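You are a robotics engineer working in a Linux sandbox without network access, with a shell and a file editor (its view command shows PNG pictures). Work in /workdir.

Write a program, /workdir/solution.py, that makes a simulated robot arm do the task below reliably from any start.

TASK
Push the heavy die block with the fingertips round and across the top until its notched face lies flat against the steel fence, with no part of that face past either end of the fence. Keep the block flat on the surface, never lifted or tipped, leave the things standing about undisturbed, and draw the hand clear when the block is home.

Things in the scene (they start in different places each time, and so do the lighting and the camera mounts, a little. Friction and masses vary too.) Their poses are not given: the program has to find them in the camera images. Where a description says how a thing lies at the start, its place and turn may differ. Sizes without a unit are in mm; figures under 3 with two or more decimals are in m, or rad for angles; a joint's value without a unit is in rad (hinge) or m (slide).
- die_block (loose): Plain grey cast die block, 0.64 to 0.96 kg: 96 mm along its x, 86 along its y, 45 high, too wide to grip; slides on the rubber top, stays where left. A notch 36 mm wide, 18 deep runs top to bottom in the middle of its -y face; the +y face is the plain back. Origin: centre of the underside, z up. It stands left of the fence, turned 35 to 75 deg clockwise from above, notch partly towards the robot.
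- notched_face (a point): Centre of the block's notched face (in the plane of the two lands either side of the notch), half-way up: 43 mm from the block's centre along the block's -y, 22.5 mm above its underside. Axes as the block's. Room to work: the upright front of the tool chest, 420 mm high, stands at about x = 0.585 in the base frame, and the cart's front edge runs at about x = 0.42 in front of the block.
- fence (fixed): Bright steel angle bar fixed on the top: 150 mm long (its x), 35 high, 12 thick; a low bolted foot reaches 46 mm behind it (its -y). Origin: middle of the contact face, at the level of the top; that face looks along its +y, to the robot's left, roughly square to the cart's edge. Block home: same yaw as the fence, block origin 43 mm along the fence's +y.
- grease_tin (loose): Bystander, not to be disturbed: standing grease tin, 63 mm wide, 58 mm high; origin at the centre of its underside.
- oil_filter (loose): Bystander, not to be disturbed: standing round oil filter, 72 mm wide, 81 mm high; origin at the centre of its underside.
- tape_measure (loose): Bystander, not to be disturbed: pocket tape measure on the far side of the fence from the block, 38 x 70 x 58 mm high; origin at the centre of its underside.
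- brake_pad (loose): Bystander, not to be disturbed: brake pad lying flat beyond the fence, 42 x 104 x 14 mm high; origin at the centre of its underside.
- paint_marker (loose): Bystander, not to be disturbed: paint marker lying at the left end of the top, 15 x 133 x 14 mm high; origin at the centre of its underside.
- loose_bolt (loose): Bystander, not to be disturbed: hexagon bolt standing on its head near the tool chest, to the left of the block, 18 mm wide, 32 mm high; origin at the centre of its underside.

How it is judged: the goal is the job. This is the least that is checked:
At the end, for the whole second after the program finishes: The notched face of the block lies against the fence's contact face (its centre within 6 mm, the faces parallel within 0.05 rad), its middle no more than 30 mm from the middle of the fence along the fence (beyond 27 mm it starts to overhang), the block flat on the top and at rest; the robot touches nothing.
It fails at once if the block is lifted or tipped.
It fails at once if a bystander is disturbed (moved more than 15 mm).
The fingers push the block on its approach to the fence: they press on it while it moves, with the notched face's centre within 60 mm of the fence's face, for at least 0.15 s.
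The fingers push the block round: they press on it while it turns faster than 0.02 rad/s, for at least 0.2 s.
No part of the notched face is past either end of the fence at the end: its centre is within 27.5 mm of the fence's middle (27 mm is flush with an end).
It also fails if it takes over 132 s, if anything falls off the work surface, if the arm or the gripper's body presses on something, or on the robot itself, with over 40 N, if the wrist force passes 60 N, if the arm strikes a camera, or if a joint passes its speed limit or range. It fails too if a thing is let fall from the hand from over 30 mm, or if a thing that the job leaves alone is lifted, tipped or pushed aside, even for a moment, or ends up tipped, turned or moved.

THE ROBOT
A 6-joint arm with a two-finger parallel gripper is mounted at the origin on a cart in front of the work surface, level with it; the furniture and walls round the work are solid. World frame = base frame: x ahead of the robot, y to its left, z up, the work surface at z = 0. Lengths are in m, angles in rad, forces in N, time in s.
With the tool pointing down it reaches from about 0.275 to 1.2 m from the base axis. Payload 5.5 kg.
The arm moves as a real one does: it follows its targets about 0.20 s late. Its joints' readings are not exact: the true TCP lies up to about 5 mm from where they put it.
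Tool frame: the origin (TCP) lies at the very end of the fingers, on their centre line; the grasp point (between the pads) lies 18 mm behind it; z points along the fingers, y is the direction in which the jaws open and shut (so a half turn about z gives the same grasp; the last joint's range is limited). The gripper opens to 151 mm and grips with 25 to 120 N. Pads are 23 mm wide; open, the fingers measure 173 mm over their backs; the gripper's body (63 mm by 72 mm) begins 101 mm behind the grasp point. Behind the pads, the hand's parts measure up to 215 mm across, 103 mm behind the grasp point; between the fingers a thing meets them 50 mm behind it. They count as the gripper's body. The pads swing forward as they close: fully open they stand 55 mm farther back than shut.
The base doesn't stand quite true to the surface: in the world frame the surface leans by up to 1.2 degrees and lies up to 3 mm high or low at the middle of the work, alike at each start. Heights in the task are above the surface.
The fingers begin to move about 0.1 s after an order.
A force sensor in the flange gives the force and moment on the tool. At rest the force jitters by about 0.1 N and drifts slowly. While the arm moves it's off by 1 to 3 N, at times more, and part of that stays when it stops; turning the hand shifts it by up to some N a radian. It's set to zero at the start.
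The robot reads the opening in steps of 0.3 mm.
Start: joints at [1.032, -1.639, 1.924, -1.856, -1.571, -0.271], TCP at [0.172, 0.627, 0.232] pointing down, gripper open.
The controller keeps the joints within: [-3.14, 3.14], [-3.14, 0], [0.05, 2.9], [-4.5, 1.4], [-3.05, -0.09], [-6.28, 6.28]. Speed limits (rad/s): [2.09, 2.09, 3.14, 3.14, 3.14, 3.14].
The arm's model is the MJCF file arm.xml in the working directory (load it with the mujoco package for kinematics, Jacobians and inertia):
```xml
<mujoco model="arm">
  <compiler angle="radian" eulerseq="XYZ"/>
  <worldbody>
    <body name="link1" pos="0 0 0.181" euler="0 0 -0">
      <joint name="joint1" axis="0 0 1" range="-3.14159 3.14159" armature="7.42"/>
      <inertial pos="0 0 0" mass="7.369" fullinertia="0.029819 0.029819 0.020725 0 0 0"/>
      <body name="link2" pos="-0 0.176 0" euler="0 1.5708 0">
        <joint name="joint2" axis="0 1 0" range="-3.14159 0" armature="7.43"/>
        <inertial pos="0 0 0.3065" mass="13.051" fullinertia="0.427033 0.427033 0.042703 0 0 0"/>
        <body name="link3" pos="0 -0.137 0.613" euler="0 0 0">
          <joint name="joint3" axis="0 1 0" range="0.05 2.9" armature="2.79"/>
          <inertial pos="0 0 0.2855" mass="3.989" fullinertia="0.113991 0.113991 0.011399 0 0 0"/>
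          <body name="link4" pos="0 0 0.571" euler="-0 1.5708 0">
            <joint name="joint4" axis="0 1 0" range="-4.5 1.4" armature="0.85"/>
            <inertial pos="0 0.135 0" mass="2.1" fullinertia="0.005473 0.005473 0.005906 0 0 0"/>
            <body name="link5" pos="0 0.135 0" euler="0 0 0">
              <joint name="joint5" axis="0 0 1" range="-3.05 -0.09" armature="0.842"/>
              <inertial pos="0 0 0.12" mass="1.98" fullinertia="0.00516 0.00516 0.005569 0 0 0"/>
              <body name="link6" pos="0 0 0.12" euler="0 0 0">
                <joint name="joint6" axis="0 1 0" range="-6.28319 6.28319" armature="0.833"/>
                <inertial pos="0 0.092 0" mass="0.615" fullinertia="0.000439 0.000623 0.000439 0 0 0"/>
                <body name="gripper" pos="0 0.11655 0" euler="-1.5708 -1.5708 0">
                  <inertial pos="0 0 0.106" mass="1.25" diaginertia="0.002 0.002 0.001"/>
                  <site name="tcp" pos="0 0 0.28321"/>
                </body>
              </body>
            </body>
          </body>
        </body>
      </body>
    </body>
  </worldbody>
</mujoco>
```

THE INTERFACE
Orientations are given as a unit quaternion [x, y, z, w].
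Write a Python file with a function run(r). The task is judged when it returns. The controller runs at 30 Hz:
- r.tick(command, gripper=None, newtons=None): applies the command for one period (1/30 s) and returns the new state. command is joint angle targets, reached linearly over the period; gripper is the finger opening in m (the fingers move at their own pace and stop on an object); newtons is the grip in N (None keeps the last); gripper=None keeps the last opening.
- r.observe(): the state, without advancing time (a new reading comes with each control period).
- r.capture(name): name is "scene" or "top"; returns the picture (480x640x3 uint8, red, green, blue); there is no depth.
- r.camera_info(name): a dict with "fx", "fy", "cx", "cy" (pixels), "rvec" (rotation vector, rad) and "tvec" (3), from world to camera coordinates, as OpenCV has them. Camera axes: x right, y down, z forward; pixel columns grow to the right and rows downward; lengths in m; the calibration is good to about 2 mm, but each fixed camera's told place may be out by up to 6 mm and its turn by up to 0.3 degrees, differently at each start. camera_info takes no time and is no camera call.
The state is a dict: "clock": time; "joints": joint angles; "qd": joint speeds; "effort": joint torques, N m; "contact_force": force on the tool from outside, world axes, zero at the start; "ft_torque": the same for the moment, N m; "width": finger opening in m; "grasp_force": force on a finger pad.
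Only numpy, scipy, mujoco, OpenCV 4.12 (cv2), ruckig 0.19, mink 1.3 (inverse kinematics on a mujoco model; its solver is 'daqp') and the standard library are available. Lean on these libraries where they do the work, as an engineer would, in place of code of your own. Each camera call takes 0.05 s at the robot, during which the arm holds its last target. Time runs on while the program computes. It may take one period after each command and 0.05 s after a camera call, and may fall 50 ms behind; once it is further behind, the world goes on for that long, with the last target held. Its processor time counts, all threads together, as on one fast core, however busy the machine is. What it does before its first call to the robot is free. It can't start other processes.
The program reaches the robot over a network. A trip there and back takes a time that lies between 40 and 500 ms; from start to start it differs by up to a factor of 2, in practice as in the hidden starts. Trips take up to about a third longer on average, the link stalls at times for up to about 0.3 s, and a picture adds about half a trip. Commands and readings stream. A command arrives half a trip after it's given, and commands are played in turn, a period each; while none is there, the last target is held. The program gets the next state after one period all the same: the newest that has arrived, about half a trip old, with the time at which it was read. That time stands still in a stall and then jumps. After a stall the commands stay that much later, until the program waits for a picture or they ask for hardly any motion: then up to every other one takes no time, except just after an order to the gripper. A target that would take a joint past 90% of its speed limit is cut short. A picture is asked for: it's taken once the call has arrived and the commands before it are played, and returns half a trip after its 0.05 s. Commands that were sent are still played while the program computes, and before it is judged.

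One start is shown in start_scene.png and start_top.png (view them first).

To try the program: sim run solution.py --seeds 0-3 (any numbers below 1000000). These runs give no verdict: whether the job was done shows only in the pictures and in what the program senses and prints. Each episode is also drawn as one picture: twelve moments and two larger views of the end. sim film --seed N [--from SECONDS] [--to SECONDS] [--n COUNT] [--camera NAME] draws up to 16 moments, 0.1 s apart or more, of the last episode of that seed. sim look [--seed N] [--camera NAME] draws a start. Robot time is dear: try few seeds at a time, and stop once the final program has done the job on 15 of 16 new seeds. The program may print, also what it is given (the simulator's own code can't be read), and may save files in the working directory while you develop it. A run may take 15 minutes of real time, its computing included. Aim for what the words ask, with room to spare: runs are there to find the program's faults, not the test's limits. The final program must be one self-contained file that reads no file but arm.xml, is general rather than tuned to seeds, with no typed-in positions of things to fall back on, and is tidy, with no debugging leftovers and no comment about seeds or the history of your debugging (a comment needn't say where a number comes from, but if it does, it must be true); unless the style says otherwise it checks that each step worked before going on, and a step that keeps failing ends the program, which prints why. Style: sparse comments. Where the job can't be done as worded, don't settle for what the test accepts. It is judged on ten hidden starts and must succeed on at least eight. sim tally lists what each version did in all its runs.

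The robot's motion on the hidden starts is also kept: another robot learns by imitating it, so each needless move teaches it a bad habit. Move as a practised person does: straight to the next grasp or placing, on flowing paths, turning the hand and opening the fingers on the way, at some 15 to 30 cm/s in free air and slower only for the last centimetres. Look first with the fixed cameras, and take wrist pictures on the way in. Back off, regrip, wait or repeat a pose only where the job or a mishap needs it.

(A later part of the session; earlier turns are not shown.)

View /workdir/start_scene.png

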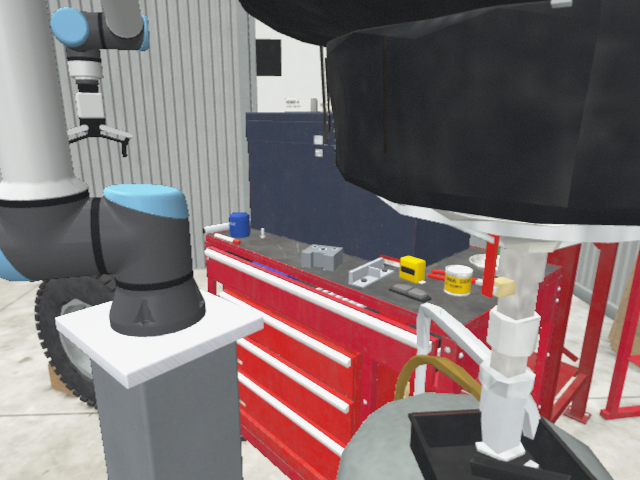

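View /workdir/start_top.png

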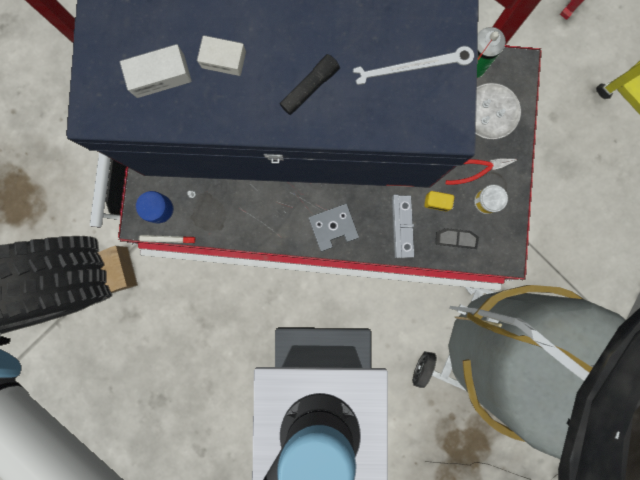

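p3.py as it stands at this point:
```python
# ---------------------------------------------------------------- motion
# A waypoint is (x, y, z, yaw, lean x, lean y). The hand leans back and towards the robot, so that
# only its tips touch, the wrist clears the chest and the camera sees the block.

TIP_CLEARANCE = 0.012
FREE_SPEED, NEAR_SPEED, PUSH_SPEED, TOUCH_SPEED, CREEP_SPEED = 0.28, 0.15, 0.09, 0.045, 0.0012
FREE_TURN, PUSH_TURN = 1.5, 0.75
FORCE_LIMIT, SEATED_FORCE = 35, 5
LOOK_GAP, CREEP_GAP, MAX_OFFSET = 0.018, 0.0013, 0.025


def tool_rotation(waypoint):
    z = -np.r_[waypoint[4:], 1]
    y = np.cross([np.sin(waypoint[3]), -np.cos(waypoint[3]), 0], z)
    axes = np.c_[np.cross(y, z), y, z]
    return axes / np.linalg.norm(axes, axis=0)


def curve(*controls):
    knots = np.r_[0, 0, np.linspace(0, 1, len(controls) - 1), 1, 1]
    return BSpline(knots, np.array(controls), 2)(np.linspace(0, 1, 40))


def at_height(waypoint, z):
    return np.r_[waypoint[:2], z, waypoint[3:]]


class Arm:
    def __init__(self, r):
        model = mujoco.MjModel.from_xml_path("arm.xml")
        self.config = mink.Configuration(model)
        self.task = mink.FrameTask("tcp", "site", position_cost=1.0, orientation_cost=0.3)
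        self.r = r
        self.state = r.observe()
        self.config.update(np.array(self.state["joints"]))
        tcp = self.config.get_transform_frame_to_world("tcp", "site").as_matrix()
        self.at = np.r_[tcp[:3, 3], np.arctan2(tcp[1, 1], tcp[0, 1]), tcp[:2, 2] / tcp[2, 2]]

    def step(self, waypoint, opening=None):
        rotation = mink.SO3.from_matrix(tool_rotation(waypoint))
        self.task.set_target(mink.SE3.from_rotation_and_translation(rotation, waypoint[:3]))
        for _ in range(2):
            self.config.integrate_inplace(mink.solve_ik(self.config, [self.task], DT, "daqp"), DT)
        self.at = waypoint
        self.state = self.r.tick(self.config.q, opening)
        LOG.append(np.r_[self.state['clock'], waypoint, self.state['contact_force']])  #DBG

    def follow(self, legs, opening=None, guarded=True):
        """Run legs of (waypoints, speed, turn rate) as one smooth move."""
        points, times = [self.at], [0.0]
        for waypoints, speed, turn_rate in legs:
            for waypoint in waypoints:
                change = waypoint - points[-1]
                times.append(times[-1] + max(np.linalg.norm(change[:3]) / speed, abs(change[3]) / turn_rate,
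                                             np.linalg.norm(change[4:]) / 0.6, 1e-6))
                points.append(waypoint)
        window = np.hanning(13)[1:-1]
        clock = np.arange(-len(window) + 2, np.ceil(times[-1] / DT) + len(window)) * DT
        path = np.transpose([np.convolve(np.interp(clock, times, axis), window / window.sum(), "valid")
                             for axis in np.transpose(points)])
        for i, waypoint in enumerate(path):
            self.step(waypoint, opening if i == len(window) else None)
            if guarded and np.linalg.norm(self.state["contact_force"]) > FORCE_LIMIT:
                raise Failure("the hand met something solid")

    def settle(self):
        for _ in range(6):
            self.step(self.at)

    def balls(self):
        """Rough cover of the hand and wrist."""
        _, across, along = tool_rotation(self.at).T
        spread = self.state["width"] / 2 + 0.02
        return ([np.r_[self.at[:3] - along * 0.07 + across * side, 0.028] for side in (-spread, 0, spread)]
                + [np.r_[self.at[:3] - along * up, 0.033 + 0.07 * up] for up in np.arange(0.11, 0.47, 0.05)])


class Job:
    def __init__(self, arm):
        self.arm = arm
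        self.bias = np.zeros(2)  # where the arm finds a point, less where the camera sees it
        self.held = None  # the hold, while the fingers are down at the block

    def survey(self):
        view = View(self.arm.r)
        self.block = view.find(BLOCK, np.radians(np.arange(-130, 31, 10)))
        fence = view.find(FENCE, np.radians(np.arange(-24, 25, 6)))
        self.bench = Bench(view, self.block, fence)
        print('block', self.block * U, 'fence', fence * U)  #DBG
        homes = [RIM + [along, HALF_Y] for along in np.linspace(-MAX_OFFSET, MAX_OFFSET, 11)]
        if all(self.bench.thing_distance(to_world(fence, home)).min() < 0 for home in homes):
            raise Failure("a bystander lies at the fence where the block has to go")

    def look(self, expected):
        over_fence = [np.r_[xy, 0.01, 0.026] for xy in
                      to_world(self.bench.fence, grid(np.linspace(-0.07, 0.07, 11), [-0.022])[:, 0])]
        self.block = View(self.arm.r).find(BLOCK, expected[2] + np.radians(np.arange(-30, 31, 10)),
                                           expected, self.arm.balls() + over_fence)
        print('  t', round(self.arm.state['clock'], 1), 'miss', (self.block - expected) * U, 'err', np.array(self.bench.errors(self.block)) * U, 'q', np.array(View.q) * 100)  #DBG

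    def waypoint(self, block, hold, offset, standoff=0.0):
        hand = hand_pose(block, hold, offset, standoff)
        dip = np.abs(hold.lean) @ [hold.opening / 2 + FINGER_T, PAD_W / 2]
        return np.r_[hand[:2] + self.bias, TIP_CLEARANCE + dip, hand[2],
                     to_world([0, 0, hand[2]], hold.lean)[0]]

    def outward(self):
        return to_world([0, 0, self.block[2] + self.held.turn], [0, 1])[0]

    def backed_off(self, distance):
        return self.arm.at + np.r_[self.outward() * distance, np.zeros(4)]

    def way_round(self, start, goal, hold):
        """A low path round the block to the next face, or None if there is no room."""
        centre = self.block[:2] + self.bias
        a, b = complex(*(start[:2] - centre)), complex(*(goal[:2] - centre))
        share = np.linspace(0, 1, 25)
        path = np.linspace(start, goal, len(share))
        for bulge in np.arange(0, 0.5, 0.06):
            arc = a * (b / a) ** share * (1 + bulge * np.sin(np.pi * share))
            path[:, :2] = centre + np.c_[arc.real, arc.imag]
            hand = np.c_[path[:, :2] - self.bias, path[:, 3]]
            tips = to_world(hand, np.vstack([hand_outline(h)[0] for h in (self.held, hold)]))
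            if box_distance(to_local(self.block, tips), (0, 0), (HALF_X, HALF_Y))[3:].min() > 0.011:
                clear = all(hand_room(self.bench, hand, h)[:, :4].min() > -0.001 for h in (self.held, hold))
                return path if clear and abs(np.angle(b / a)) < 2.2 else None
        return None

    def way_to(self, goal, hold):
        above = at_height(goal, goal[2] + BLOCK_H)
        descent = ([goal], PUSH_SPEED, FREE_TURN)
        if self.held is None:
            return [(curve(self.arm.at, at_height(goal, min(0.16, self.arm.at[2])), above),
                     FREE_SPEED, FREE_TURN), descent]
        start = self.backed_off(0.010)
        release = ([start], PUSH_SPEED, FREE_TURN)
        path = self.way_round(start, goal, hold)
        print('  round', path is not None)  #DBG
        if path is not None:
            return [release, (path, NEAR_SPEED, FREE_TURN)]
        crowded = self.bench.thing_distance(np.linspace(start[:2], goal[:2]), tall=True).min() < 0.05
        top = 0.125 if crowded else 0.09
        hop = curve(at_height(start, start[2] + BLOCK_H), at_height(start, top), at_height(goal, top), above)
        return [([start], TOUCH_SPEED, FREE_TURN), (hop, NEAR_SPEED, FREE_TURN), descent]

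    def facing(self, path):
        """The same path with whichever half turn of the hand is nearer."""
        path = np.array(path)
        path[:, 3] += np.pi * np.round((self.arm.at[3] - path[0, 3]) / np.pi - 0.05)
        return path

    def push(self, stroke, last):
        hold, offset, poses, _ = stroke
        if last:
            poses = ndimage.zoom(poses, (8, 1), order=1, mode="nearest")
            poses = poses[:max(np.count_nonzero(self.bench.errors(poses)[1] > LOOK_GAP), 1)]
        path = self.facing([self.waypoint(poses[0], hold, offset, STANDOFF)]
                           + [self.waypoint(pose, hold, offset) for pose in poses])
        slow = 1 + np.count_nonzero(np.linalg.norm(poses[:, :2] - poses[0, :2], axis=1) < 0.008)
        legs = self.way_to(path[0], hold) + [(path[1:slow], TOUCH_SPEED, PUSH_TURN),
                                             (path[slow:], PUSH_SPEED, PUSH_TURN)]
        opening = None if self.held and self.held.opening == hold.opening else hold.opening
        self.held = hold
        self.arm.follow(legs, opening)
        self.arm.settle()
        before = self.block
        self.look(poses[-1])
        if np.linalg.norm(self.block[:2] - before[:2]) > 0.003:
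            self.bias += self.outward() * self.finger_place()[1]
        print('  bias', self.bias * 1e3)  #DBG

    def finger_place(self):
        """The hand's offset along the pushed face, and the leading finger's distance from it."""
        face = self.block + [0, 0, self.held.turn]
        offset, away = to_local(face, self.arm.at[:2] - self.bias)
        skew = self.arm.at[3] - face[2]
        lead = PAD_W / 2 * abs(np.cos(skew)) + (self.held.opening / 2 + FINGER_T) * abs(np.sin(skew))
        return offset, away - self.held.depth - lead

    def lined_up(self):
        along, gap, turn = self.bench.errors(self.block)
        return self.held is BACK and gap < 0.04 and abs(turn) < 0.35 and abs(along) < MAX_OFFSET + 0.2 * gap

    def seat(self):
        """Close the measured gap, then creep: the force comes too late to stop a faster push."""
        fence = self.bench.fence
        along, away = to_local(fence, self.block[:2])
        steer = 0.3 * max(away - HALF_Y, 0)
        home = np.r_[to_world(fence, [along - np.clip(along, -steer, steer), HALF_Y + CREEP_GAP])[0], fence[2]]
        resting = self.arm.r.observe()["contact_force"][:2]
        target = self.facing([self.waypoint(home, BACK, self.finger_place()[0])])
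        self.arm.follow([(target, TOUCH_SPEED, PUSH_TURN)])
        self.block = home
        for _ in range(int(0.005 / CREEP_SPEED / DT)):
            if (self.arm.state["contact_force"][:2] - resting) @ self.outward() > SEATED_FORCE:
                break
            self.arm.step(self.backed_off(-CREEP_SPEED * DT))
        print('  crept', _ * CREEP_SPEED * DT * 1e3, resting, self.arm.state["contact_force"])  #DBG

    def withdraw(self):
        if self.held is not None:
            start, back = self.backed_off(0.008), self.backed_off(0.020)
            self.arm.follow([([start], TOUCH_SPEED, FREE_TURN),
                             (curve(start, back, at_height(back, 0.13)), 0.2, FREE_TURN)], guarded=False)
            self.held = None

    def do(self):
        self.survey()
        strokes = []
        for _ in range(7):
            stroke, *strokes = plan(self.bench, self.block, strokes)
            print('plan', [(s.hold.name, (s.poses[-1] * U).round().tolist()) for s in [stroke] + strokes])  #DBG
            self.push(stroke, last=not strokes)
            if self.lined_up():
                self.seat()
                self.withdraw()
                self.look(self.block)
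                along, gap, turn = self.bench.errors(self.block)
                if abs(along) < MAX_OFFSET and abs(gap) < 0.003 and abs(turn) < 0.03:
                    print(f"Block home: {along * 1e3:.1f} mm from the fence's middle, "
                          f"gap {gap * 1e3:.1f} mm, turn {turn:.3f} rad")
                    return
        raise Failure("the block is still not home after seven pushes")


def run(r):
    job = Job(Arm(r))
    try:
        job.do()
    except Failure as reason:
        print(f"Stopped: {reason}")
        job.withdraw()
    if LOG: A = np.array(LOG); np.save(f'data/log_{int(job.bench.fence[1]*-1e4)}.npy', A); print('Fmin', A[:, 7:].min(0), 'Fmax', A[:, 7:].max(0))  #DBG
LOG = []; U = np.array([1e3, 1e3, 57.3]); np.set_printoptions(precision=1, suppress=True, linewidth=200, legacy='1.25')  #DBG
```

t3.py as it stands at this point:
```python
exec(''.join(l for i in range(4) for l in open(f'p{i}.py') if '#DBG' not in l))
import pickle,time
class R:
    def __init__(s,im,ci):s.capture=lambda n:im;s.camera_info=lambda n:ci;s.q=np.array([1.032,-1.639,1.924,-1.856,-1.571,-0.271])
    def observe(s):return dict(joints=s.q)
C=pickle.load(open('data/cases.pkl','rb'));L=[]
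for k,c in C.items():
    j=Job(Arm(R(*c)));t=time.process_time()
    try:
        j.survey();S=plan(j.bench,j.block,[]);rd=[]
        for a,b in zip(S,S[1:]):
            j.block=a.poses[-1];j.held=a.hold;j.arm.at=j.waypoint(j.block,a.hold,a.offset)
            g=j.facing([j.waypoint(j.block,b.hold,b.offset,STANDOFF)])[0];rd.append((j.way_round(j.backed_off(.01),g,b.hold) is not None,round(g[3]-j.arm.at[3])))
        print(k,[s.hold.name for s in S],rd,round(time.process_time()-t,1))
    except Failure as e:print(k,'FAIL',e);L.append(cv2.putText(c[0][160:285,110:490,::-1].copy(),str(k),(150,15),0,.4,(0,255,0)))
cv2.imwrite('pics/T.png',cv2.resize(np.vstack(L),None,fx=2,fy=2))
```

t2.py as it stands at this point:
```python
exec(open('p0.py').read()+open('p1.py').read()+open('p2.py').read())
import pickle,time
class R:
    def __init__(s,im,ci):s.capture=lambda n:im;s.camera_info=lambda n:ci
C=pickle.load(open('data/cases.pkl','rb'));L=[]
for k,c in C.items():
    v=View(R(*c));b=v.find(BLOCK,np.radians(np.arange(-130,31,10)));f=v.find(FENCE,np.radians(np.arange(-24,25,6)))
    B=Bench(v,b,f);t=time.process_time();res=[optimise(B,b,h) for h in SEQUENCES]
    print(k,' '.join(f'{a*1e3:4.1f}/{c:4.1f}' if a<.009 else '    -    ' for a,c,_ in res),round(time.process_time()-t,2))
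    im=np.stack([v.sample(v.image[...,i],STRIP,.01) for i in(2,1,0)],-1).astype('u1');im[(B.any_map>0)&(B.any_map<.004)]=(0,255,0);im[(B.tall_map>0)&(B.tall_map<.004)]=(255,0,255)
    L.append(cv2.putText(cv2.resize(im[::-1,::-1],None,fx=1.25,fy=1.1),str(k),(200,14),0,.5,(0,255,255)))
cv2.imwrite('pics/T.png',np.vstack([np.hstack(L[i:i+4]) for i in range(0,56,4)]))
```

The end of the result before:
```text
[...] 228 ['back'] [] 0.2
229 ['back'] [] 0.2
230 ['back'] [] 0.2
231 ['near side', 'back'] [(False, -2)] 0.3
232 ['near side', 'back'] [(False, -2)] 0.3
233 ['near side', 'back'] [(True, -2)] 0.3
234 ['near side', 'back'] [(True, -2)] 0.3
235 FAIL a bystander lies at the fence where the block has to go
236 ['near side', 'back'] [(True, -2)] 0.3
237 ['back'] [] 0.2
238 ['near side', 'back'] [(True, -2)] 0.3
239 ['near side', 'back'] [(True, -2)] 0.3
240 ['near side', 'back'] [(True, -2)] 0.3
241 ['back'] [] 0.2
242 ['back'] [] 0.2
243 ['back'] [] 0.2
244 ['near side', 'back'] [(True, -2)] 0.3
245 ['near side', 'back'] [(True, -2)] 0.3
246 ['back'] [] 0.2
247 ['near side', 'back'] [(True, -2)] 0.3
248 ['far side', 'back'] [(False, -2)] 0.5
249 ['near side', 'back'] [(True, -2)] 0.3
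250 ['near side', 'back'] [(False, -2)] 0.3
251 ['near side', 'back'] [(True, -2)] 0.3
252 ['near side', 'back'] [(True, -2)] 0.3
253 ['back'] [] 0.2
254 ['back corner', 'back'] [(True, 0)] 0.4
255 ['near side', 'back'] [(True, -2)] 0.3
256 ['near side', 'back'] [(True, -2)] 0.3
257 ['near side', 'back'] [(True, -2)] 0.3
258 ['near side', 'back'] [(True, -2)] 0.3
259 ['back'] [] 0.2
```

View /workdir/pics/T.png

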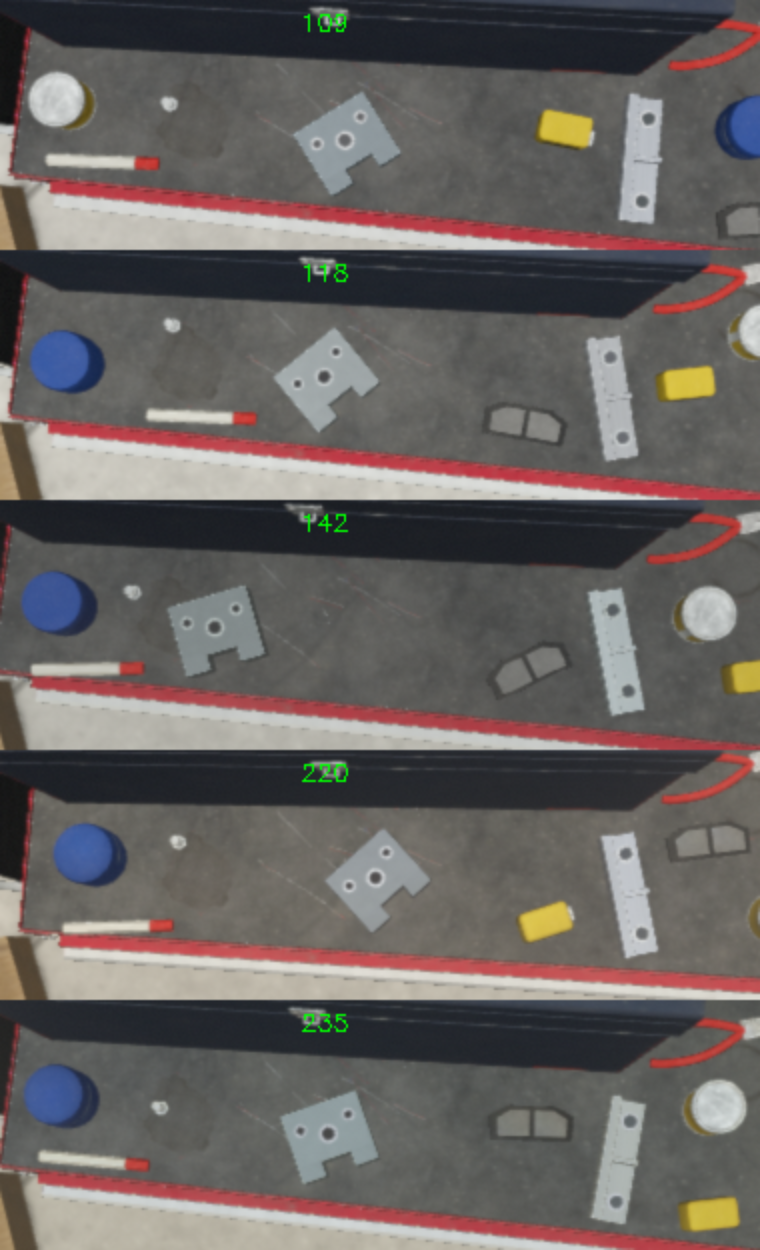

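```bash
cd /workdir; python - <<'E'
s=open('p3.py').read()
s=s.replace("""        homes = [RIM + [along""","""        footprint = grid(np.linspace(-HALF_X, HALF_X, 12), np.linspace(-HALF_Y, HALF_Y, 12)).reshape(-1, 2)
        homes = [footprint + [along""")
s=s.replace("""hand = np.c_[path[:, :2] - self.bias, path[:, 3]]""","""hand = np.c_[path[:, :2] - self.bias, self.block[2] + self.held.turn + path[:, 3] - start[3]]""")
s=s.replace('''    def facing(self, path):
        """The same path with whichever half turn of the hand is nearer."""
        path = np.array(path)
        path[:, 3] += np.pi * np.round((self.arm.at[3] - path[0, 3]) / np.pi - 0.05)
''','''    def facing(self, path, hold):
        """The same path with the nearer half turn of the hand; a tie goes the way round the block."""
        path = np.array(path)
        way = np.sign(wrap(hold.turn - self.held.turn)) if self.held else 0
        path[:, 3] += np.pi * np.round((self.arm.at[3] + 0.5 * way - path[0, 3]) / np.pi)
''')
s=s.replace("""for pose in poses])
        slow""","""for pose in poses], hold)
        if not last:  # sink a little, so that the tips do not lift the block where the top slopes away
            path[:, 2] -= np.linspace(0, 0.001, len(path))
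        slow""")
s=s.replace("self.finger_place()[0])])","self.finger_place()[0])], BACK)")
open('p3.py','w').write(s)
E
cat p0.py p1.py p2.py p3.py > dev.py; python - <<'E'
exec(open('t3.py').read().split('for k,c in')[0])
for k in(109,118,142,220,235):
    j=Job(Arm(R(*C[k])))
    try:j.survey()
    except Failure as e:print(k,e)
    p=to_local(j.bench.fence,STRIP[j.bench.any_map<0]);p=p[(p[:,1]>0)&(p[:,1]<.086)];print('  along fence',(p[:,0].min()*1e3).round(),(p[:,0].max()*1e3).round(),'(block always covers -21..21)')
E
sim run dev.py --seeds 5,113,123,202
```

```text
109 a bystander lies at the fence where the block has to go
  along fence 6.0 51.0 (block always covers -21..21)
118 a bystander lies at the fence where the block has to go
  along fence -48.0 -5.0 (block always covers -21..21)
142 a bystander lies at the fence where the block has to go
  along fence -10.0 25.0 (block always covers -21..21)
220 a bystander lies at the fence where the block has to go
  along fence -31.0 7.0 (block always covers -21..21)
235 a bystander lies at the fence where the block has to go
  along fence 8.0 50.0 (block always covers -21..21)
seed 5: ran (14.26 s, 0.33 s of it while the program computed)
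  peaks (forces smoothed over 0.04 s; joint_speed as a share of its limit): {'wrist_N': 16.37, 'joint_speed': 0.6}
  printed:
    block [507.2  63.  -68.3] fence [489.9 -72.3  -5.2]
    plan [('near side', [519.0, 17.0, -23.0]), ('back', [495.0, -30.0, -5.0])]
      t 5.5 miss [ 0.1  8.5 -0.7] err [  6.7  59.3 -18.4] q [15.5 79.3 82.8]
      bias [ 3.5 -1.5]
    warm 1.5332835374870513e-05 0.06602038735663138
    plan [('back', [494.0, -30.0, -5.0])]
      round False
      t 9.6 miss [ 2.2  3.2 -1.1] err [ 0.9 21.6 -7.8] q [17.7 79.8 79.4]
      bias [ 2.5 -5.7]
      crept 0.39999999999999997 [-0.6  2.5] [-2.1  8.   3.3]
      t 12.4 miss [-0.9 -0.7  0.3] err [-0.2  0.5  0.3] q [19.5 82.8 82.4]
    Block home: -0.2 mm from the fence's middle, gap 0.5 mm, turn 0.005 rad
    Fmin [-5.1 -5.4 -3. ] Fmax [ 3.5 16.1  3.8]
seed 113: ran (20.46 s, 1.26 s of it while the program computed)
  peaks (forces smoothed over 0.04 s; joint_speed as a share of its limit): {'wrist_N': 27.62, 'joint_speed': 0.35}
  printed:
    block [512.1 101.1 -87. ] fence [504.9 -22.6   7.1]
    plan [('far side', [513.0, 142.0, -54.0]), ('back corner', [493.0, 103.0, -35.0]), ('back', [496.0, 20.0, 7.0])]
      t 6.3 miss [ 0.6  4.9 -1.4] err [ -8.5 146.8 -62. ] q [11.4 85.  83.1]
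      bias [ 1.8 -2.5]
    warm 0.0005461361440690492 1.4049651953311448
    plan [('back corner', [494.0, 107.0, -38.0]), ('back', [496.0, 20.0, 7.0])]
      round False
      t 10.7 miss [ 2.7  4.3 -0.4] err [-22.  103.7 -45.6] q [10.7 89.6 90.4]
      bias [-1.5 -6.7]
    warm 0.00012131343735552642 0.6745622105125398
    plan [('back', [497.0, 20.0, 7.0])]
      round False
      t 15.0 miss [-1.   1.4 -1.2] err [-15.2  19.9  -5. ] q [11.  82.9 78.5]
      bias [-1.5 -8.9]
      crept 0.6399999999999999 [-3.7 -2.6] [-7.   3.3  6.8]
      t 18.2 miss [-0.3 -0.9 -0.1] err [-6.   0.5 -0.1] q [11.7 86.8 84.6]
    Block home: -6.0 mm from the fence's middle, gap 0.5 mm, turn -0.002 rad
    Fmin [-14.5  -6.5  -2.4] Fmax [ 0.7 13.9 16.7]
seed 123: ran (11.77 s, 0.23 s of it while the program computed)
  peaks (forces smoothed over 0.04 s; joint_speed as a share of its limit): {'wrist_N': 18.06, 'joint_speed': 0.28}
  printed:
    block [501.  119.8 -50.9] fence [ 492.1 -127.6   -4.4]
    plan [('back', [495.0, -85.0, -4.0])]
      t 6.5 miss [ 9.5 10.6  0.3] err [ 4.3 31.2  3.9] q [11.3 81.4 76. ]
      bias [ -0.1 -10.8]
      crept 0.72 [-1.7  3.6] [2.5 8.6 3.8]
      t 9.8 miss [ 1.7 -0.5  0.6] err [2.2 0.9 0.6] q [10.4 81.8 71.4]
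    Block home: 2.2 mm from the fence's middle, gap 0.9 mm, turn 0.010 rad
    Fmin [-3.3 -2.6 -3.5] Fmax [ 4.6 16.   7.6]
seed 202: ran (16.43 s, 0.53 s of it while the program computed)
  peaks (forces smoothed over 0.04 s; joint_speed as a share of its limit): {'wrist_N': 27.37, 'joint_speed': 0.38}
  printed:
    block [499.8  19.8 -74.2] fence [492.9 -83.1   4.5]
    plan [('far side', [491.0, 68.0, -36.0]), ('back', [489.0, -40.0, 5.0])]
      t 6.2 miss [-0.2 -1.6 -0.7] err [-19.  116.8 -41.1] q [12.7 83.3 80.5]
      bias [-1.   0.8]
    warm 4.781237984153013e-05 0.30231383275920437
    plan [('back', [489.0, -40.0, 4.0])]
      round False
      t 11.2 miss [ 0.7  2.9 -0.3] err [-5.3 21.6  0.1] q [12.8 84.6 82.2]
      bias [-0.8 -2.3]
      crept 0.6799999999999999 [-0.3 -0.2] [-4.1  5.3  8.8]
      t 14.3 miss [ 0.1 -0.4 -0.2] err [-0.   0.9 -0.2] q [12.7 88.8 82.8]
    Block home: -0.0 mm from the fence's middle, gap 0.9 mm, turn -0.003 rad
    Fmin [-10.4  -4.6  -2.9] Fmax [ 4.1 14.8 18.5]
seed 5 drawn, picture: /workdir/pics/film_24_5.png
seed 113 drawn, picture: /workdir/pics/film_24_113.png
seed 123 drawn, picture: /workdir/pics/film_24_123.png
seed 202 drawn, picture: /workdir/pics/film_24_202.png
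4 run
```

```bash
cd /workdir; python -c "
import numpy as np,glob
np.set_printoptions(precision=1,suppress=True,linewidth=200,threshold=9999)
for g in('83[01]','22[56]'):
  A=np.load(glob.glob('data/log_'+g+'.npy')[0]);A[:,1:4]*=1e3;A[:,4]*=57.3;print(A[80::5][:,[0,1,2,3,4,7,8,9]])"; sim film --seed 202 --from 3.5 --to 13.5 --n 12 --camera top
```

```text
[[  3.7 496.5   8.4 117.9  13.2  -1.5   2.2  -0.1]
 [  3.8 515.3 -27.4  95.9  14.8  -2.9   0.6  -0.7]
 [  4.  525.6 -47.1  66.9  15.7  -1.3  -1.2  -0.4]
 [  4.1 526.6 -49.   48.5  15.8  -2.6  -2.   -0.7]
 [  4.3 526.6 -49.   33.5  15.8  -1.6  -0.9   0. ]
 [  4.5 526.1 -47.3  22.1  15.8  -0.9  -2.3   0.8]
 [  4.6 524.3 -41.   20.2  15.8  -1.7  -1.    0.6]
 [  4.8 523.5 -33.7  20.1  16.6  -0.3   0.2  -0. ]
 [  5.  526.2 -25.7  19.9  19.9  -1.6  -0.5  -0.6]
 [  5.2 531.8 -13.6  19.7  26.1  -2.   -0.7  -0.8]
 [  5.3 537.2  -0.6  19.6  33.2  -1.9  -0.2  -0.7]
 [  5.5 541.   12.6  19.4  40.4  -1.2  -2.7   0.2]
 [  5.6 542.8  26.2  19.3  47.6  -2.   -2.5   0.7]
 [  5.8 543.   36.8  19.3  53.1  -1.7  -2.1  -0. ]
 [  6.  543.   38.7  19.2  54.   -1.7  -2.9  -2.1]
 [  6.1 543.   38.7  19.2  54.   -1.8  -1.9  -1.5]
 [  7.  543.5  38.3  19.2  54.   -1.   -3.2  -1.3]
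 [  7.1 547.7  35.2  19.8  54.   -1.4  -2.8  -0.9]
 [  7.3 550.8  32.8  31.7  54.   -1.4  -2.8  -1.1]
 [  7.4 550.9  33.   55.9  54.3  -2.   -2.   -0.4]
 [  7.6 549.   39.4  77.2  60.3  -1.9  -2.1  -1.4]
 [  7.8 544.7  53.8  86.6  73.8  -2.4  -2.3  -1.5]
 [  8.  540.1  69.1  89.4  88.1  -1.8  -2.3  -1. ]
 [  8.1 535.5  84.4  89.8 102.5  -0.9  -2.4  -0.4]
 [  8.3 530.9  99.7  88.4 116.8  -1.5  -3.5  -0.3]
 [  8.4 526.3 114.9  83.5 131.1  -0.9  -1.6  -1. ]
 [  8.6 523.  126.1  69.1 141.6  -2.   -3.6   0.7]
 [  8.8 522.4 128.   52.4 143.4  -1.5  -3.5  -1.9]
 [  9.  522.4 128.   37.4 143.4   1.   -4.6   1.5]
 [  9.1 521.8 127.2  24.3 143.4   0.   -4.2   1. ]
 [  9.3 518.4 122.7  20.7 143.4  -0.5  -1.9  -0.7]
 [  9.4 513.5 117.1  20.7 143.9   0.4  -3.3   0.4]
 [  9.6 506.8 113.   20.7 147.   -0.2  -3.2   0.8]
 [  9.8 496.5 107.4  20.7 153.    0.3  -2.8  -0.4]
 [ 10.  485.5  99.8  20.7 160.1  -0.6  -3.3   0.7]
 [ 10.1 475.7  89.4  20.7 167.2   0.   -3.3   0.5]
 [ 10.3 468.3  76.6  20.7 173.7   1.4  -2.6   0.1]
 [ 10.4 464.2  62.3  20.7 179.1   4.1  -0.2   0.5]
 [ 10.7 463.7  47.4  20.7 182.8   1.4  -0.1   1.6]
 [ 10.8 465.6  35.   20.7 184.6   0.8  -0.5   3.1]
 [ 11.  466.2  32.2  20.7 184.9   0.4   0.3   3.7]
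 [ 11.2 466.2  32.2  20.7 184.9   0.2   0.3   4.3]
 [ 11.9 466.3  31.9  20.7 184.9  -0.2  -0.1   3.9]
 [ 12.  467.8  27.8  20.7 184.8  -0.5   0.1   4. ]
 [ 12.2 470.2  20.9  20.7 184.7  -0.2  -0.    3.7]
 [ 12.4 472.5  14.4  20.7 184.5  -0.6   0.    4.1]
 [ 12.6 473.3  12.2  20.7 184.5   0.6  -0.6   3.6]
 [ 12.7 473.3  12.1  20.7 184.5   0.5   0.3   4.6]
 [ 12.9 473.3  11.9  20.7 184.5  -0.7  -0.6   3.5]
 [ 13.  473.3  11.7  20.7 184.5  -0.7  -0.5   3.8]
 [ 13.3 473.3  11.5  20.7 184.5  -6.1   7.5  11.5]
 [ 13.4 473.2  13.7  20.7 184.5  -7.5  10.3  13.7]
 [ 13.6 472.5  22.2  27.8 184.5  -9.3  13.   16.4]
 [ 13.8 472.   28.9  55.8 184.5 -10.4  14.4  18.1]
 [ 13.9 471.8  30.8  89.1 184.5  -0.9  -0.7   2.7]
 [ 14.1 471.8  31.4 119.6 184.5   0.4  -3.   -0.8]
 [ 14.3 471.8  31.5 129.9 184.5  -0.7  -3.9  -0.2]]
[[  4.2 509.6  35.2  80.7   2.7  -1.9  -1.5   1.8]
 [  4.3 513.9  27.7  56.    3.   -0.5  -1.1   0. ]
 [  4.5 513.9  27.6  40.7   3.   -3.1  -0.5   0.4]
 [  4.6 513.9  28.   26.4   3.   -3.3  -1.6   0.9]
 [  4.7 513.7  32.5  20.4   3.   -1.7  -0.1   1.2]
 [  5.  513.8  39.7  20.2   3.3  -1.2  -0.4  -0.6]
 [  5.2 517.6  45.6  20.    6.1  -1.7   1.1   1. ]
 [  5.3 524.8  52.9  19.8  11.7  -2.8   0.2   0. ]
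 [  5.5 532.9  63.1  19.6  18.8  -2.1  -0.5   0. ]
 [  5.7 539.7  74.5  19.4  25.9  -2.1  -1.4   2.6]
 [  5.8 544.6  86.4  19.3  32.9  -2.5  -1.4   2.2]
 [  6.  546.6  92.6  19.3  36.3  -2.4  -1.2   2.8]
 [  6.2 546.7  92.9  19.2  36.5  -3.6  -3.4   1.7]
 [  7.1 546.7  92.9  19.2  36.5  -2.8  -2.2   0.5]
 [  7.3 547.9  91.1  19.2  36.5  -2.6  -1.8   0.5]
 [  7.4 551.3  86.2  22.3  36.5  -3.   -1.8   0.3]
 [  7.7 552.4  84.7  41.   36.5  -3.1  -1.6   0.2]
 [  7.8 552.5  86.5  65.3  37.8  -3.1  -0.2   0.4]
 [  8.  552.8  99.7  82.2  47.4  -3.4  -0.1  -0.3]
 [  8.1 553.4 119.1  88.1  61.6  -2.5   1.1  -0.3]
 [  8.3 553.9 138.6  89.7  75.9  -2.8  -1.1  -1.6]
 [  8.4 554.4 158.2  89.4  90.3  -3.3  -0.1   1.1]
 [  8.6 555.  177.8  86.6 104.6  -4.3  -0.5   1.9]
 [  8.8 555.5 196.3  77.2 118.2  -6.1  -2.5  -1.9]
 [  9.  555.7 205.2  59.2 124.7  -3.9  -0.5   0. ]
 [  9.2 555.7 205.8  43.4 125.1  -5.1  -1.1  -2. ]
 [  9.3 555.7 205.8  28.4 125.1  -3.2  -2.    0.9]
 [  9.4 554.  204.5  17.8 125.1  -5.1  -0.7   0. ]
 [  9.6 548.4 200.6  16.4 125.1  -4.9  -1.1  -1.2]
 [  9.8 541.9 197.1  16.2 126.4  -3.5  -2.4   0.1]
 [  9.9 533.5 193.4  16.  130.1  -4.8  -2.3   0.4]
 [ 10.1 522.4 185.1  15.7 135.3  -4.5  -2.1  -0.2]
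 [ 10.3 513.4 173.4  15.5 139.5  -4.6  -2.    0.3]
 [ 10.5 508.8 165.   15.4 141.7  -4.4  -3.2   0.5]
 [ 10.6 508.4 164.1  15.4 141.9  -2.6  -0.6   1.7]
 [ 10.7 508.4 164.1  15.4 141.9  -3.1  -0.2   2.9]
 [ 11.8 509.2 165.1  15.4 141.9  -3.7  -0.8   2.2]
 [ 12.  512.8 169.6  16.8 141.9  -3.6  -0.8   2. ]
 [ 12.2 514.6 171.9  32.3 141.9  -3.6  -1.1   2.1]
 [ 12.3 514.7 171.9  57.1 141.9  -4.1  -3.8   0.3]
 [ 12.5 518.2 170.1  80.  141.9  -4.3  -3.6  -0.1]
 [ 12.7 528.3 165.1  79.2 141.6  -3.1  -3.7  -0.2]
 [ 12.7 531.2 163.7  60.1 141.5  -4.2  -2.8   0.3]
 [ 13.  531.2 163.7  44.7 141.5  -4.8  -2.6  -0.7]
 [ 13.  531.2 163.6  29.9 141.5  -4.8  -2.6  -0.7]
 [ 13.3 529.2 161.1  21.3 141.5  -4.1  -3.5   1.2]
 [ 13.5 524.7 155.5  20.7 141.6  -4.   -4.    1.4]
 [ 13.7 519.5 149.9  20.7 143.   -3.7  -3.5   0.4]
 [ 13.8 511.1 143.6  20.7 147.7  -4.3  -3.   -0.6]
 [ 14.  500.2 135.7  20.7 154.7  -3.3  -3.1  -0.7]
 [ 14.2 490.1 126.4  20.7 161.9  -4.1  -4.   -0.1]
 [ 14.3 481.5 115.7  20.7 169.   -4.   -3.1   1.1]
 [ 14.5 475.2 102.8  20.7 176.   -2.9  -1.2   0.8]
 [ 14.7 473.1  89.3  20.7 181.6  -3.4  -0.9   2. ]
 [ 14.8 473.3  84.2  20.7 183.3  -3.2  -2.4   1.7]
 [ 14.9 473.3  84.1  20.7 183.3  -2.3  -1.8   2.8]
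 [ 15.9 473.3  84.   20.7 183.4  -3.2  -2.5   2.6]
 [ 16.  473.9  80.9  20.7 184.   -3.6  -2.7   2.5]
 [ 16.2 475.2  73.8  20.7 185.4  -3.6  -3.    2.8]
 [ 16.4 476.4  67.1  20.7 186.7  -3.7  -2.7   2.3]
 [ 16.6 476.8  64.8  20.7 187.1  -3.8  -2.4   2.7]
 [ 16.7 476.8  64.7  20.7 187.1  -3.7  -2.1   3. ]
 [ 16.9 476.9  64.5  20.7 187.1  -3.2  -2.8   2.8]
 [ 17.1 476.9  64.3  20.7 187.1  -3.8  -3.2   3.2]
 [ 17.2 476.9  64.2  20.7 187.1 -10.3   7.9  11. ]
 [ 17.4 476.5  67.6  20.9 187.1 -12.3  10.7  13.2]
 [ 17.5 475.4  76.6  32.  187.1 -13.2  12.   14.9]
 [ 17.7 474.7  82.   62.5 187.1 -14.5  13.9  16.7]
 [ 17.9 474.5  83.5  95.8 187.1  -2.1  -6.5  -0.2]
 [ 18.  474.4  84.  123.6 187.1  -2.6  -5.7  -1.6]
 [ 18.2 474.4  84.  130.  187.1  -2.4  -4.1  -0.9]]
picture: /workdir/pics/part_0_202.png
```

View /workdir/pics/part_0_202.png

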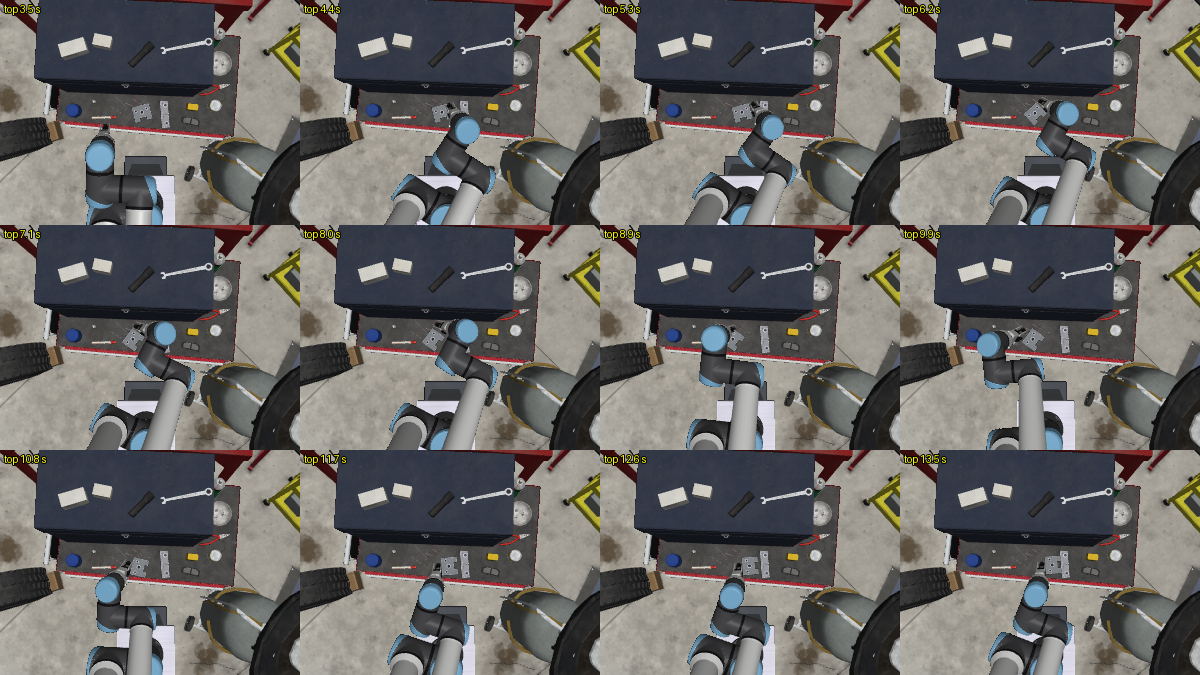

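```bash
cd /workdir; grep -v '#DBG' dev.py > solution.py; grep -n "print\|LOG\|open(" solution.py; wc -l solution.py; sim run solution.py --seeds 1000-1007
```

```text
444:        footprint = grid(np.linspace(-HALF_X, HALF_X, 12), np.linspace(-HALF_Y, HALF_Y, 12)).reshape(-1, 2)
445:        homes = [footprint + [along, HALF_Y] for along in np.linspace(-MAX_OFFSET, MAX_OFFSET, 11)]
573:                    print(f"Block home: {along * 1e3:.1f} mm from the fence's middle, "
584:        print(f"Stopped: {reason}")
585 solution.py
seed 1000: ran (14.71 s, 0.33 s of it while the program computed)
  peaks (forces smoothed over 0.04 s; joint_speed as a share of its limit): {'wrist_N': 19.74, 'joint_speed': 0.6}
  printed:
    Block home: 0.0 mm from the fence's middle, gap 0.9 mm, turn 0.001 rad
seed 1001: ran (15.27 s, 0.33 s of it while the program computed)
  peaks (forces smoothed over 0.04 s; joint_speed as a share of its limit): {'wrist_N': 29.65, 'joint_speed': 0.6}
  printed:
    Block home: -0.2 mm from the fence's middle, gap 0.7 mm, turn -0.001 rad
seed 1002: ran (2.11 s, 0.2 s of it while the program computed)
  peaks (forces smoothed over 0.04 s; joint_speed as a share of its limit): {'wrist_N': 0.03, 'joint_speed': 0.0}
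  printed:
    Stopped: a bystander lies at the fence where the block has to go
seed 1003: ran (14.18 s, 0.38 s of it while the program computed)
  peaks (forces smoothed over 0.04 s; joint_speed as a share of its limit): {'wrist_N': 19.25, 'joint_speed': 0.65}
  printed:
    Block home: 0.9 mm from the fence's middle, gap 0.7 mm, turn 0.005 rad
seed 1004: ran (15.37 s, 0.37 s of it while the program computed)
  peaks (forces smoothed over 0.04 s; joint_speed as a share of its limit): {'wrist_N': 19.0, 'joint_speed': 0.6}
  printed:
    Block home: 0.2 mm from the fence's middle, gap 0.7 mm, turn 0.000 rad
seed 1005: ran (14.43 s, 0.35 s of it while the program computed)
  peaks (forces smoothed over 0.04 s; joint_speed as a share of its limit): {'wrist_N': 14.54, 'joint_speed': 0.6}
  printed:
    Block home: -0.5 mm from the fence's middle, gap 0.4 mm, turn -0.003 rad
seed 1006: ran (16.77 s, 0.34 s of it while the program computed)
  peaks (forces smoothed over 0.04 s; joint_speed as a share of its limit): {'wrist_N': 22.2, 'joint_speed': 0.61}
  printed:
    Block home: 0.7 mm from the fence's middle, gap 1.2 mm, turn 0.005 rad
seed 1007: ran (16.07 s, 0.38 s of it while the program computed)
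  peaks (forces smoothed over 0.04 s; joint_speed as a share of its limit): {'wrist_N': 32.15, 'joint_speed': 0.61}
  printed:
    Block home: 0.3 mm from the fence's middle, gap 1.1 mm, turn 0.001 rad
seed 1000 drawn, picture: /workdir/pics/film_32_1000.png
seed 1001 drawn, picture: /workdir/pics/film_32_1001.png
seed 1003 drawn, picture: /workdir/pics/film_32_1003.png
seed 1004 drawn, picture: /workdir/pics/film_32_1004.png
seed 1005 drawn, picture: /workdir/pics/film_32_1005.png
seed 1006 drawn, picture: /workdir/pics/film_32_1006.png
seed 1007 drawn, picture: /workdir/pics/film_32_1007.png
8 run
```

```bash
cd /workdir; sim run solution.py --seeds 1008-1015 | grep -v drawn; mkdir -p st; for s in $(seq 1000 1015); do f=$(sim look --seed $s --camera top | awk '{print $2}'); [ -f "$f" ] && mv $f st/$s.png; done
python - <<'E'
import cv2,numpy as np,glob
L=[]
for s in range(1000,1016):
    a=cv2.resize(cv2.imread(f'st/{s}.png'),(600,450))[150:265,105:495];g=glob.glob(f'pics/film_*_{s}.png')
    b=cv2.imread(g[0])[675:,:600][150:265,105:495] if g else a*0
    L.append(cv2.putText(np.vstack([a,b,b[:4]*0+255]),str(s),(150,12),0,.4,(0,255,0)))
cv2.imwrite('pics/T.png',cv2.resize(np.vstack([np.hstack(L[i:i+4]) for i in range(0,16,4)]),None,fx=1.28,fy=1.28,interpolation=cv2.INTER_CUBIC))
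E
```

View /workdir/pics/T.png

```text
seed 1008: ran (16.54 s, 0.33 s of it while the program computed)
  peaks (forces smoothed over 0.04 s; joint_speed as a share of its limit): {'wrist_N': 15.38, 'joint_speed': 0.58}
  printed:
    Block home: 0.2 mm from the fence's middle, gap 0.6 mm, turn 0.001 rad
seed 1009: ran (15.09 s, 0.36 s of it while the program computed)
  peaks (forces smoothed over 0.04 s; joint_speed as a share of its limit): {'wrist_N': 19.63, 'joint_speed': 0.58}
  printed:
    Block home: 0.6 mm from the fence's middle, gap 1.1 mm, turn 0.006 rad
seed 1010: ran (12.13 s, 0.23 s of it while the program computed)
  peaks (forces smoothed over 0.04 s; joint_speed as a share of its limit): {'wrist_N': 29.82, 'joint_speed': 0.18}
  printed:
    Block home: -0.2 mm from the fence's middle, gap 0.7 mm, turn -0.005 rad
seed 1011: ran (15.51 s, 0.34 s of it while the program computed)
  peaks (forces smoothed over 0.04 s; joint_speed as a share of its limit): {'wrist_N': 23.32, 'joint_speed': 0.58}
  printed:
    Block home: 3.5 mm from the fence's middle, gap 0.6 mm, turn 0.001 rad
seed 1012: ran (15.7 s, 0.33 s of it while the program computed)
  peaks (forces smoothed over 0.04 s; joint_speed as a share of its limit): {'wrist_N': 20.85, 'joint_speed': 0.6}
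  printed:
    Block home: 7.3 mm from the fence's middle, gap 0.9 mm, turn -0.002 rad
seed 1013: ran (13.75 s, 0.33 s of it while the program computed)
  peaks (forces smoothed over 0.04 s; joint_speed as a share of its limit): {'wrist_N': 14.53, 'joint_speed': 0.68}
  printed:
    Block home: -0.0 mm from the fence's middle, gap 1.0 mm, turn -0.001 rad
seed 1014: ran (10.28 s, 0.22 s of it while the program computed)
  peaks (forces smoothed over 0.04 s; joint_speed as a share of its limit): {'wrist_N': 19.4, 'joint_speed': 0.28}
  printed:
    Block home: 0.2 mm from the fence's middle, gap 0.6 mm, turn -0.000 rad
seed 1015: ran (14.37 s, 0.38 s of it while the program computed)
  peaks (forces smoothed over 0.04 s; joint_speed as a share of its limit): {'wrist_N': 19.86, 'joint_speed': 0.64}
  printed:
    Block home: 0.4 mm from the fence's middle, gap 0.5 mm, turn -0.000 rad
8 run
```

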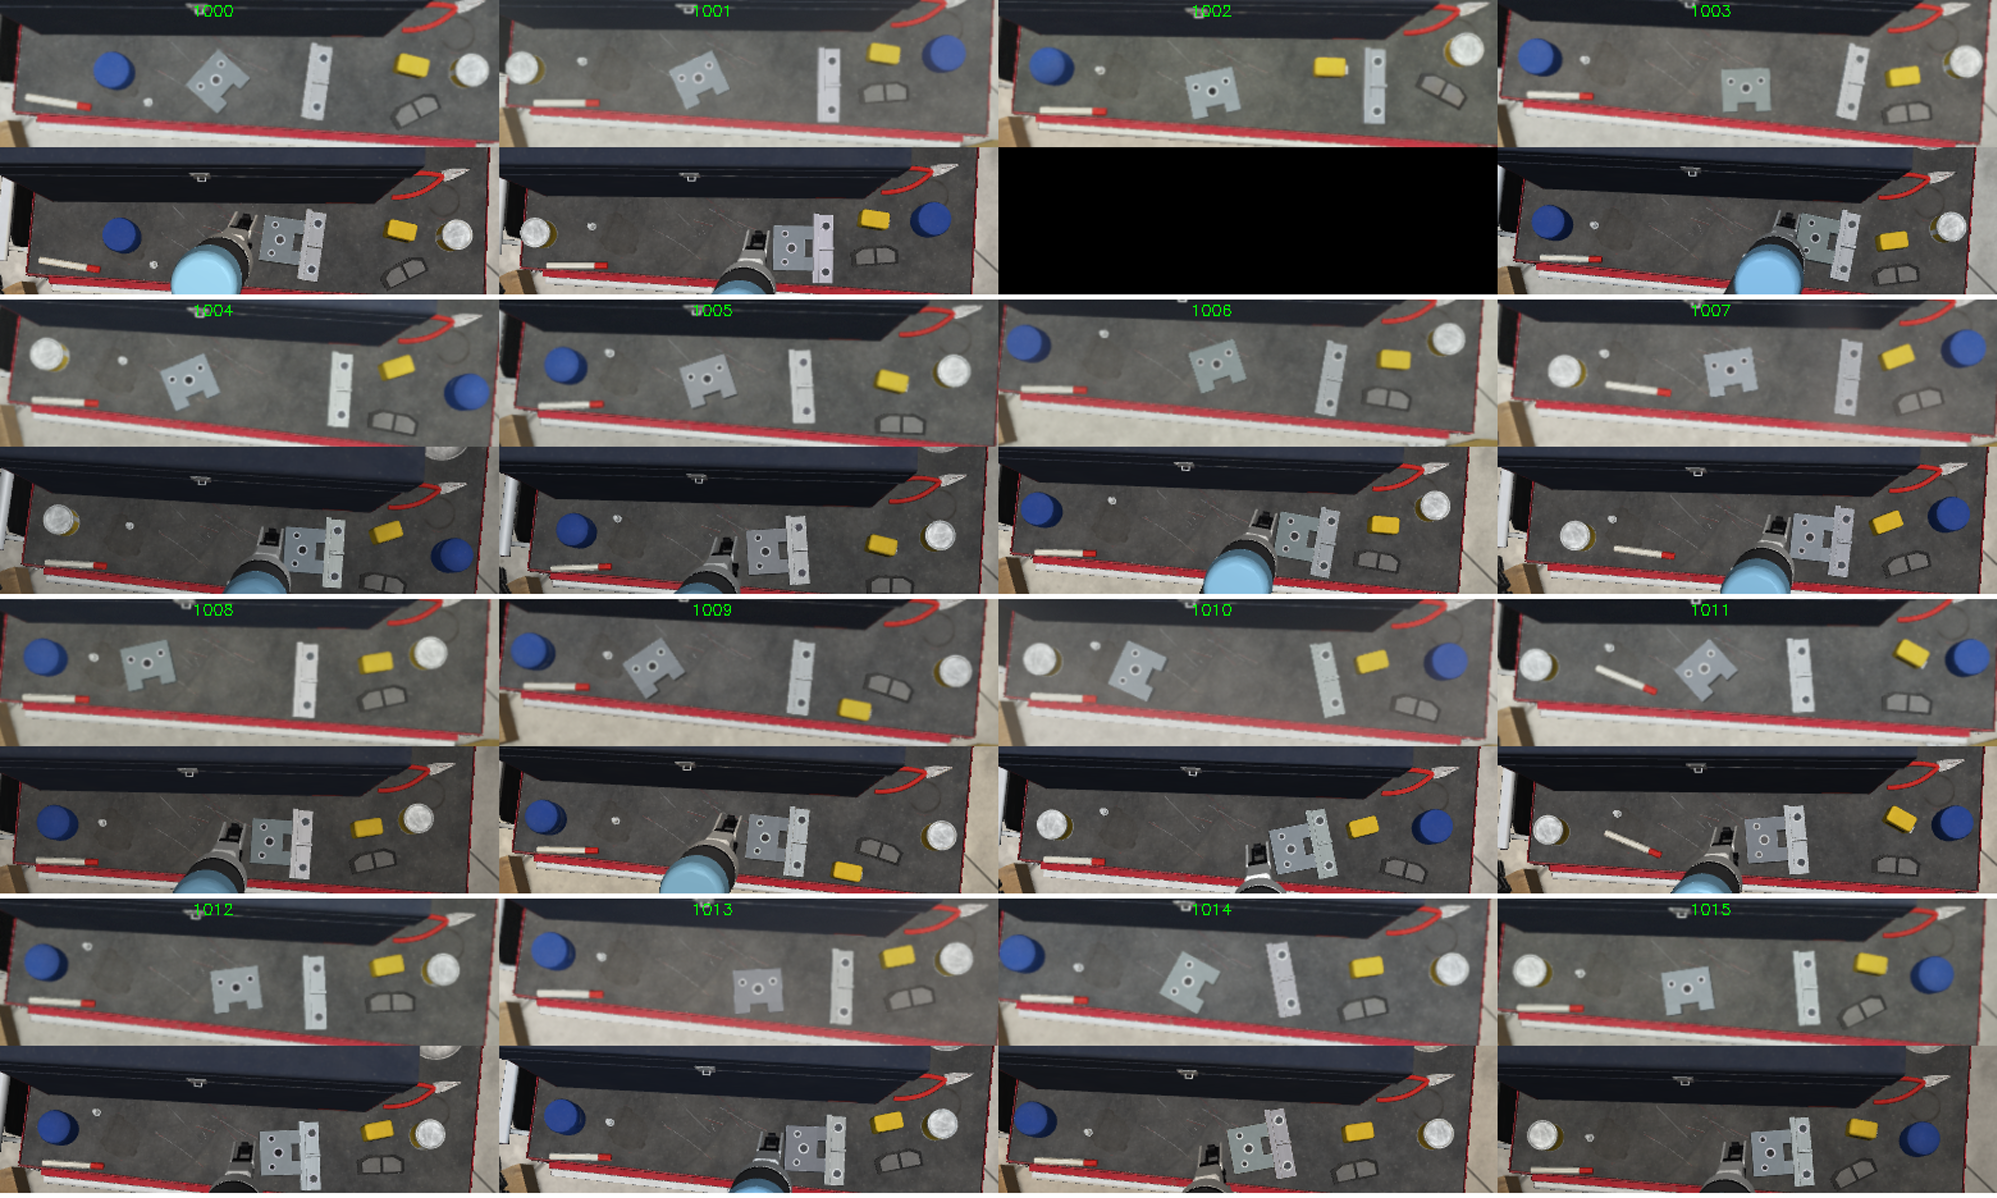

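```bash
cd /workdir; python - <<'E'
exec(open('t1.py').read().split('C={')[0]);from solution import *
im=cv2.imread('st/1002.png')[...,::-1].copy();v=View(R(im,calib(im)))
b=v.find(BLOCK,np.radians(np.arange(-130,31,10)));f=v.find(FENCE,np.radians(np.arange(-24,25,6)));B=Bench(v,b,f)
p=to_local(f,STRIP[B.any_map<0]);p=p[(p[:,1]>0)&(p[:,1]<.086)];print(p.min(0),p.max(0))
E
sim tally; mkdir dev; mv e?.py p?.py t?.py v*.py lib*.py grab.py dev.py data looks st dev/; rm -rf __pycache__; ls
```

```text
[0.01323855 0.03111655] [0.05704744 0.08592542]
version 1, grab.py: 8 runs, on seeds 0-7; peak wrist force 0 N, highest fall 0 mm, largest shift of a thing to be left alone 0 mm
version 2, e1.py: 1 runs, on seeds 0; peak wrist force 1 N, highest fall 0 mm, largest shift of a thing to be left alone 0 mm
version 3, e2.py: 1 runs, on seeds 2; peak wrist force 61 N, highest fall 0 mm, largest shift of a thing to be left alone 0 mm
version 4, e3.py: 1 runs, on seeds 2; peak wrist force 18 N, highest fall 0 mm, largest shift of a thing to be left alone 0 mm
version 5, e4.py: 1 runs, on seeds 2; peak wrist force 11 N, highest fall 0 mm, largest shift of a thing to be left alone 0 mm
version 6, dev.py: 2 runs, on seeds 2-3; peak wrist force 38 N, highest fall 0 mm, largest shift of a thing to be left alone 0 mm
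version 7, dev.py: 6 runs, on seeds 0,6,113,120-121,130; peak wrist force 22 N, highest fall 0 mm, largest shift of a thing to be left alone 0 mm
version 8, dev.py: 4 runs, on seeds 5,113,123,202; peak wrist force 28 N, highest fall 0 mm, largest shift of a thing to be left alone 0 mm
version 9, solution.py as it stands: 16 runs, on seeds 1000-1015; peak wrist force 32 N, highest fall 0 mm, largest shift of a thing to be left alone 0 mm
arm.xml
dev
pics
solution.py
start_scene.png
start_top.png
```

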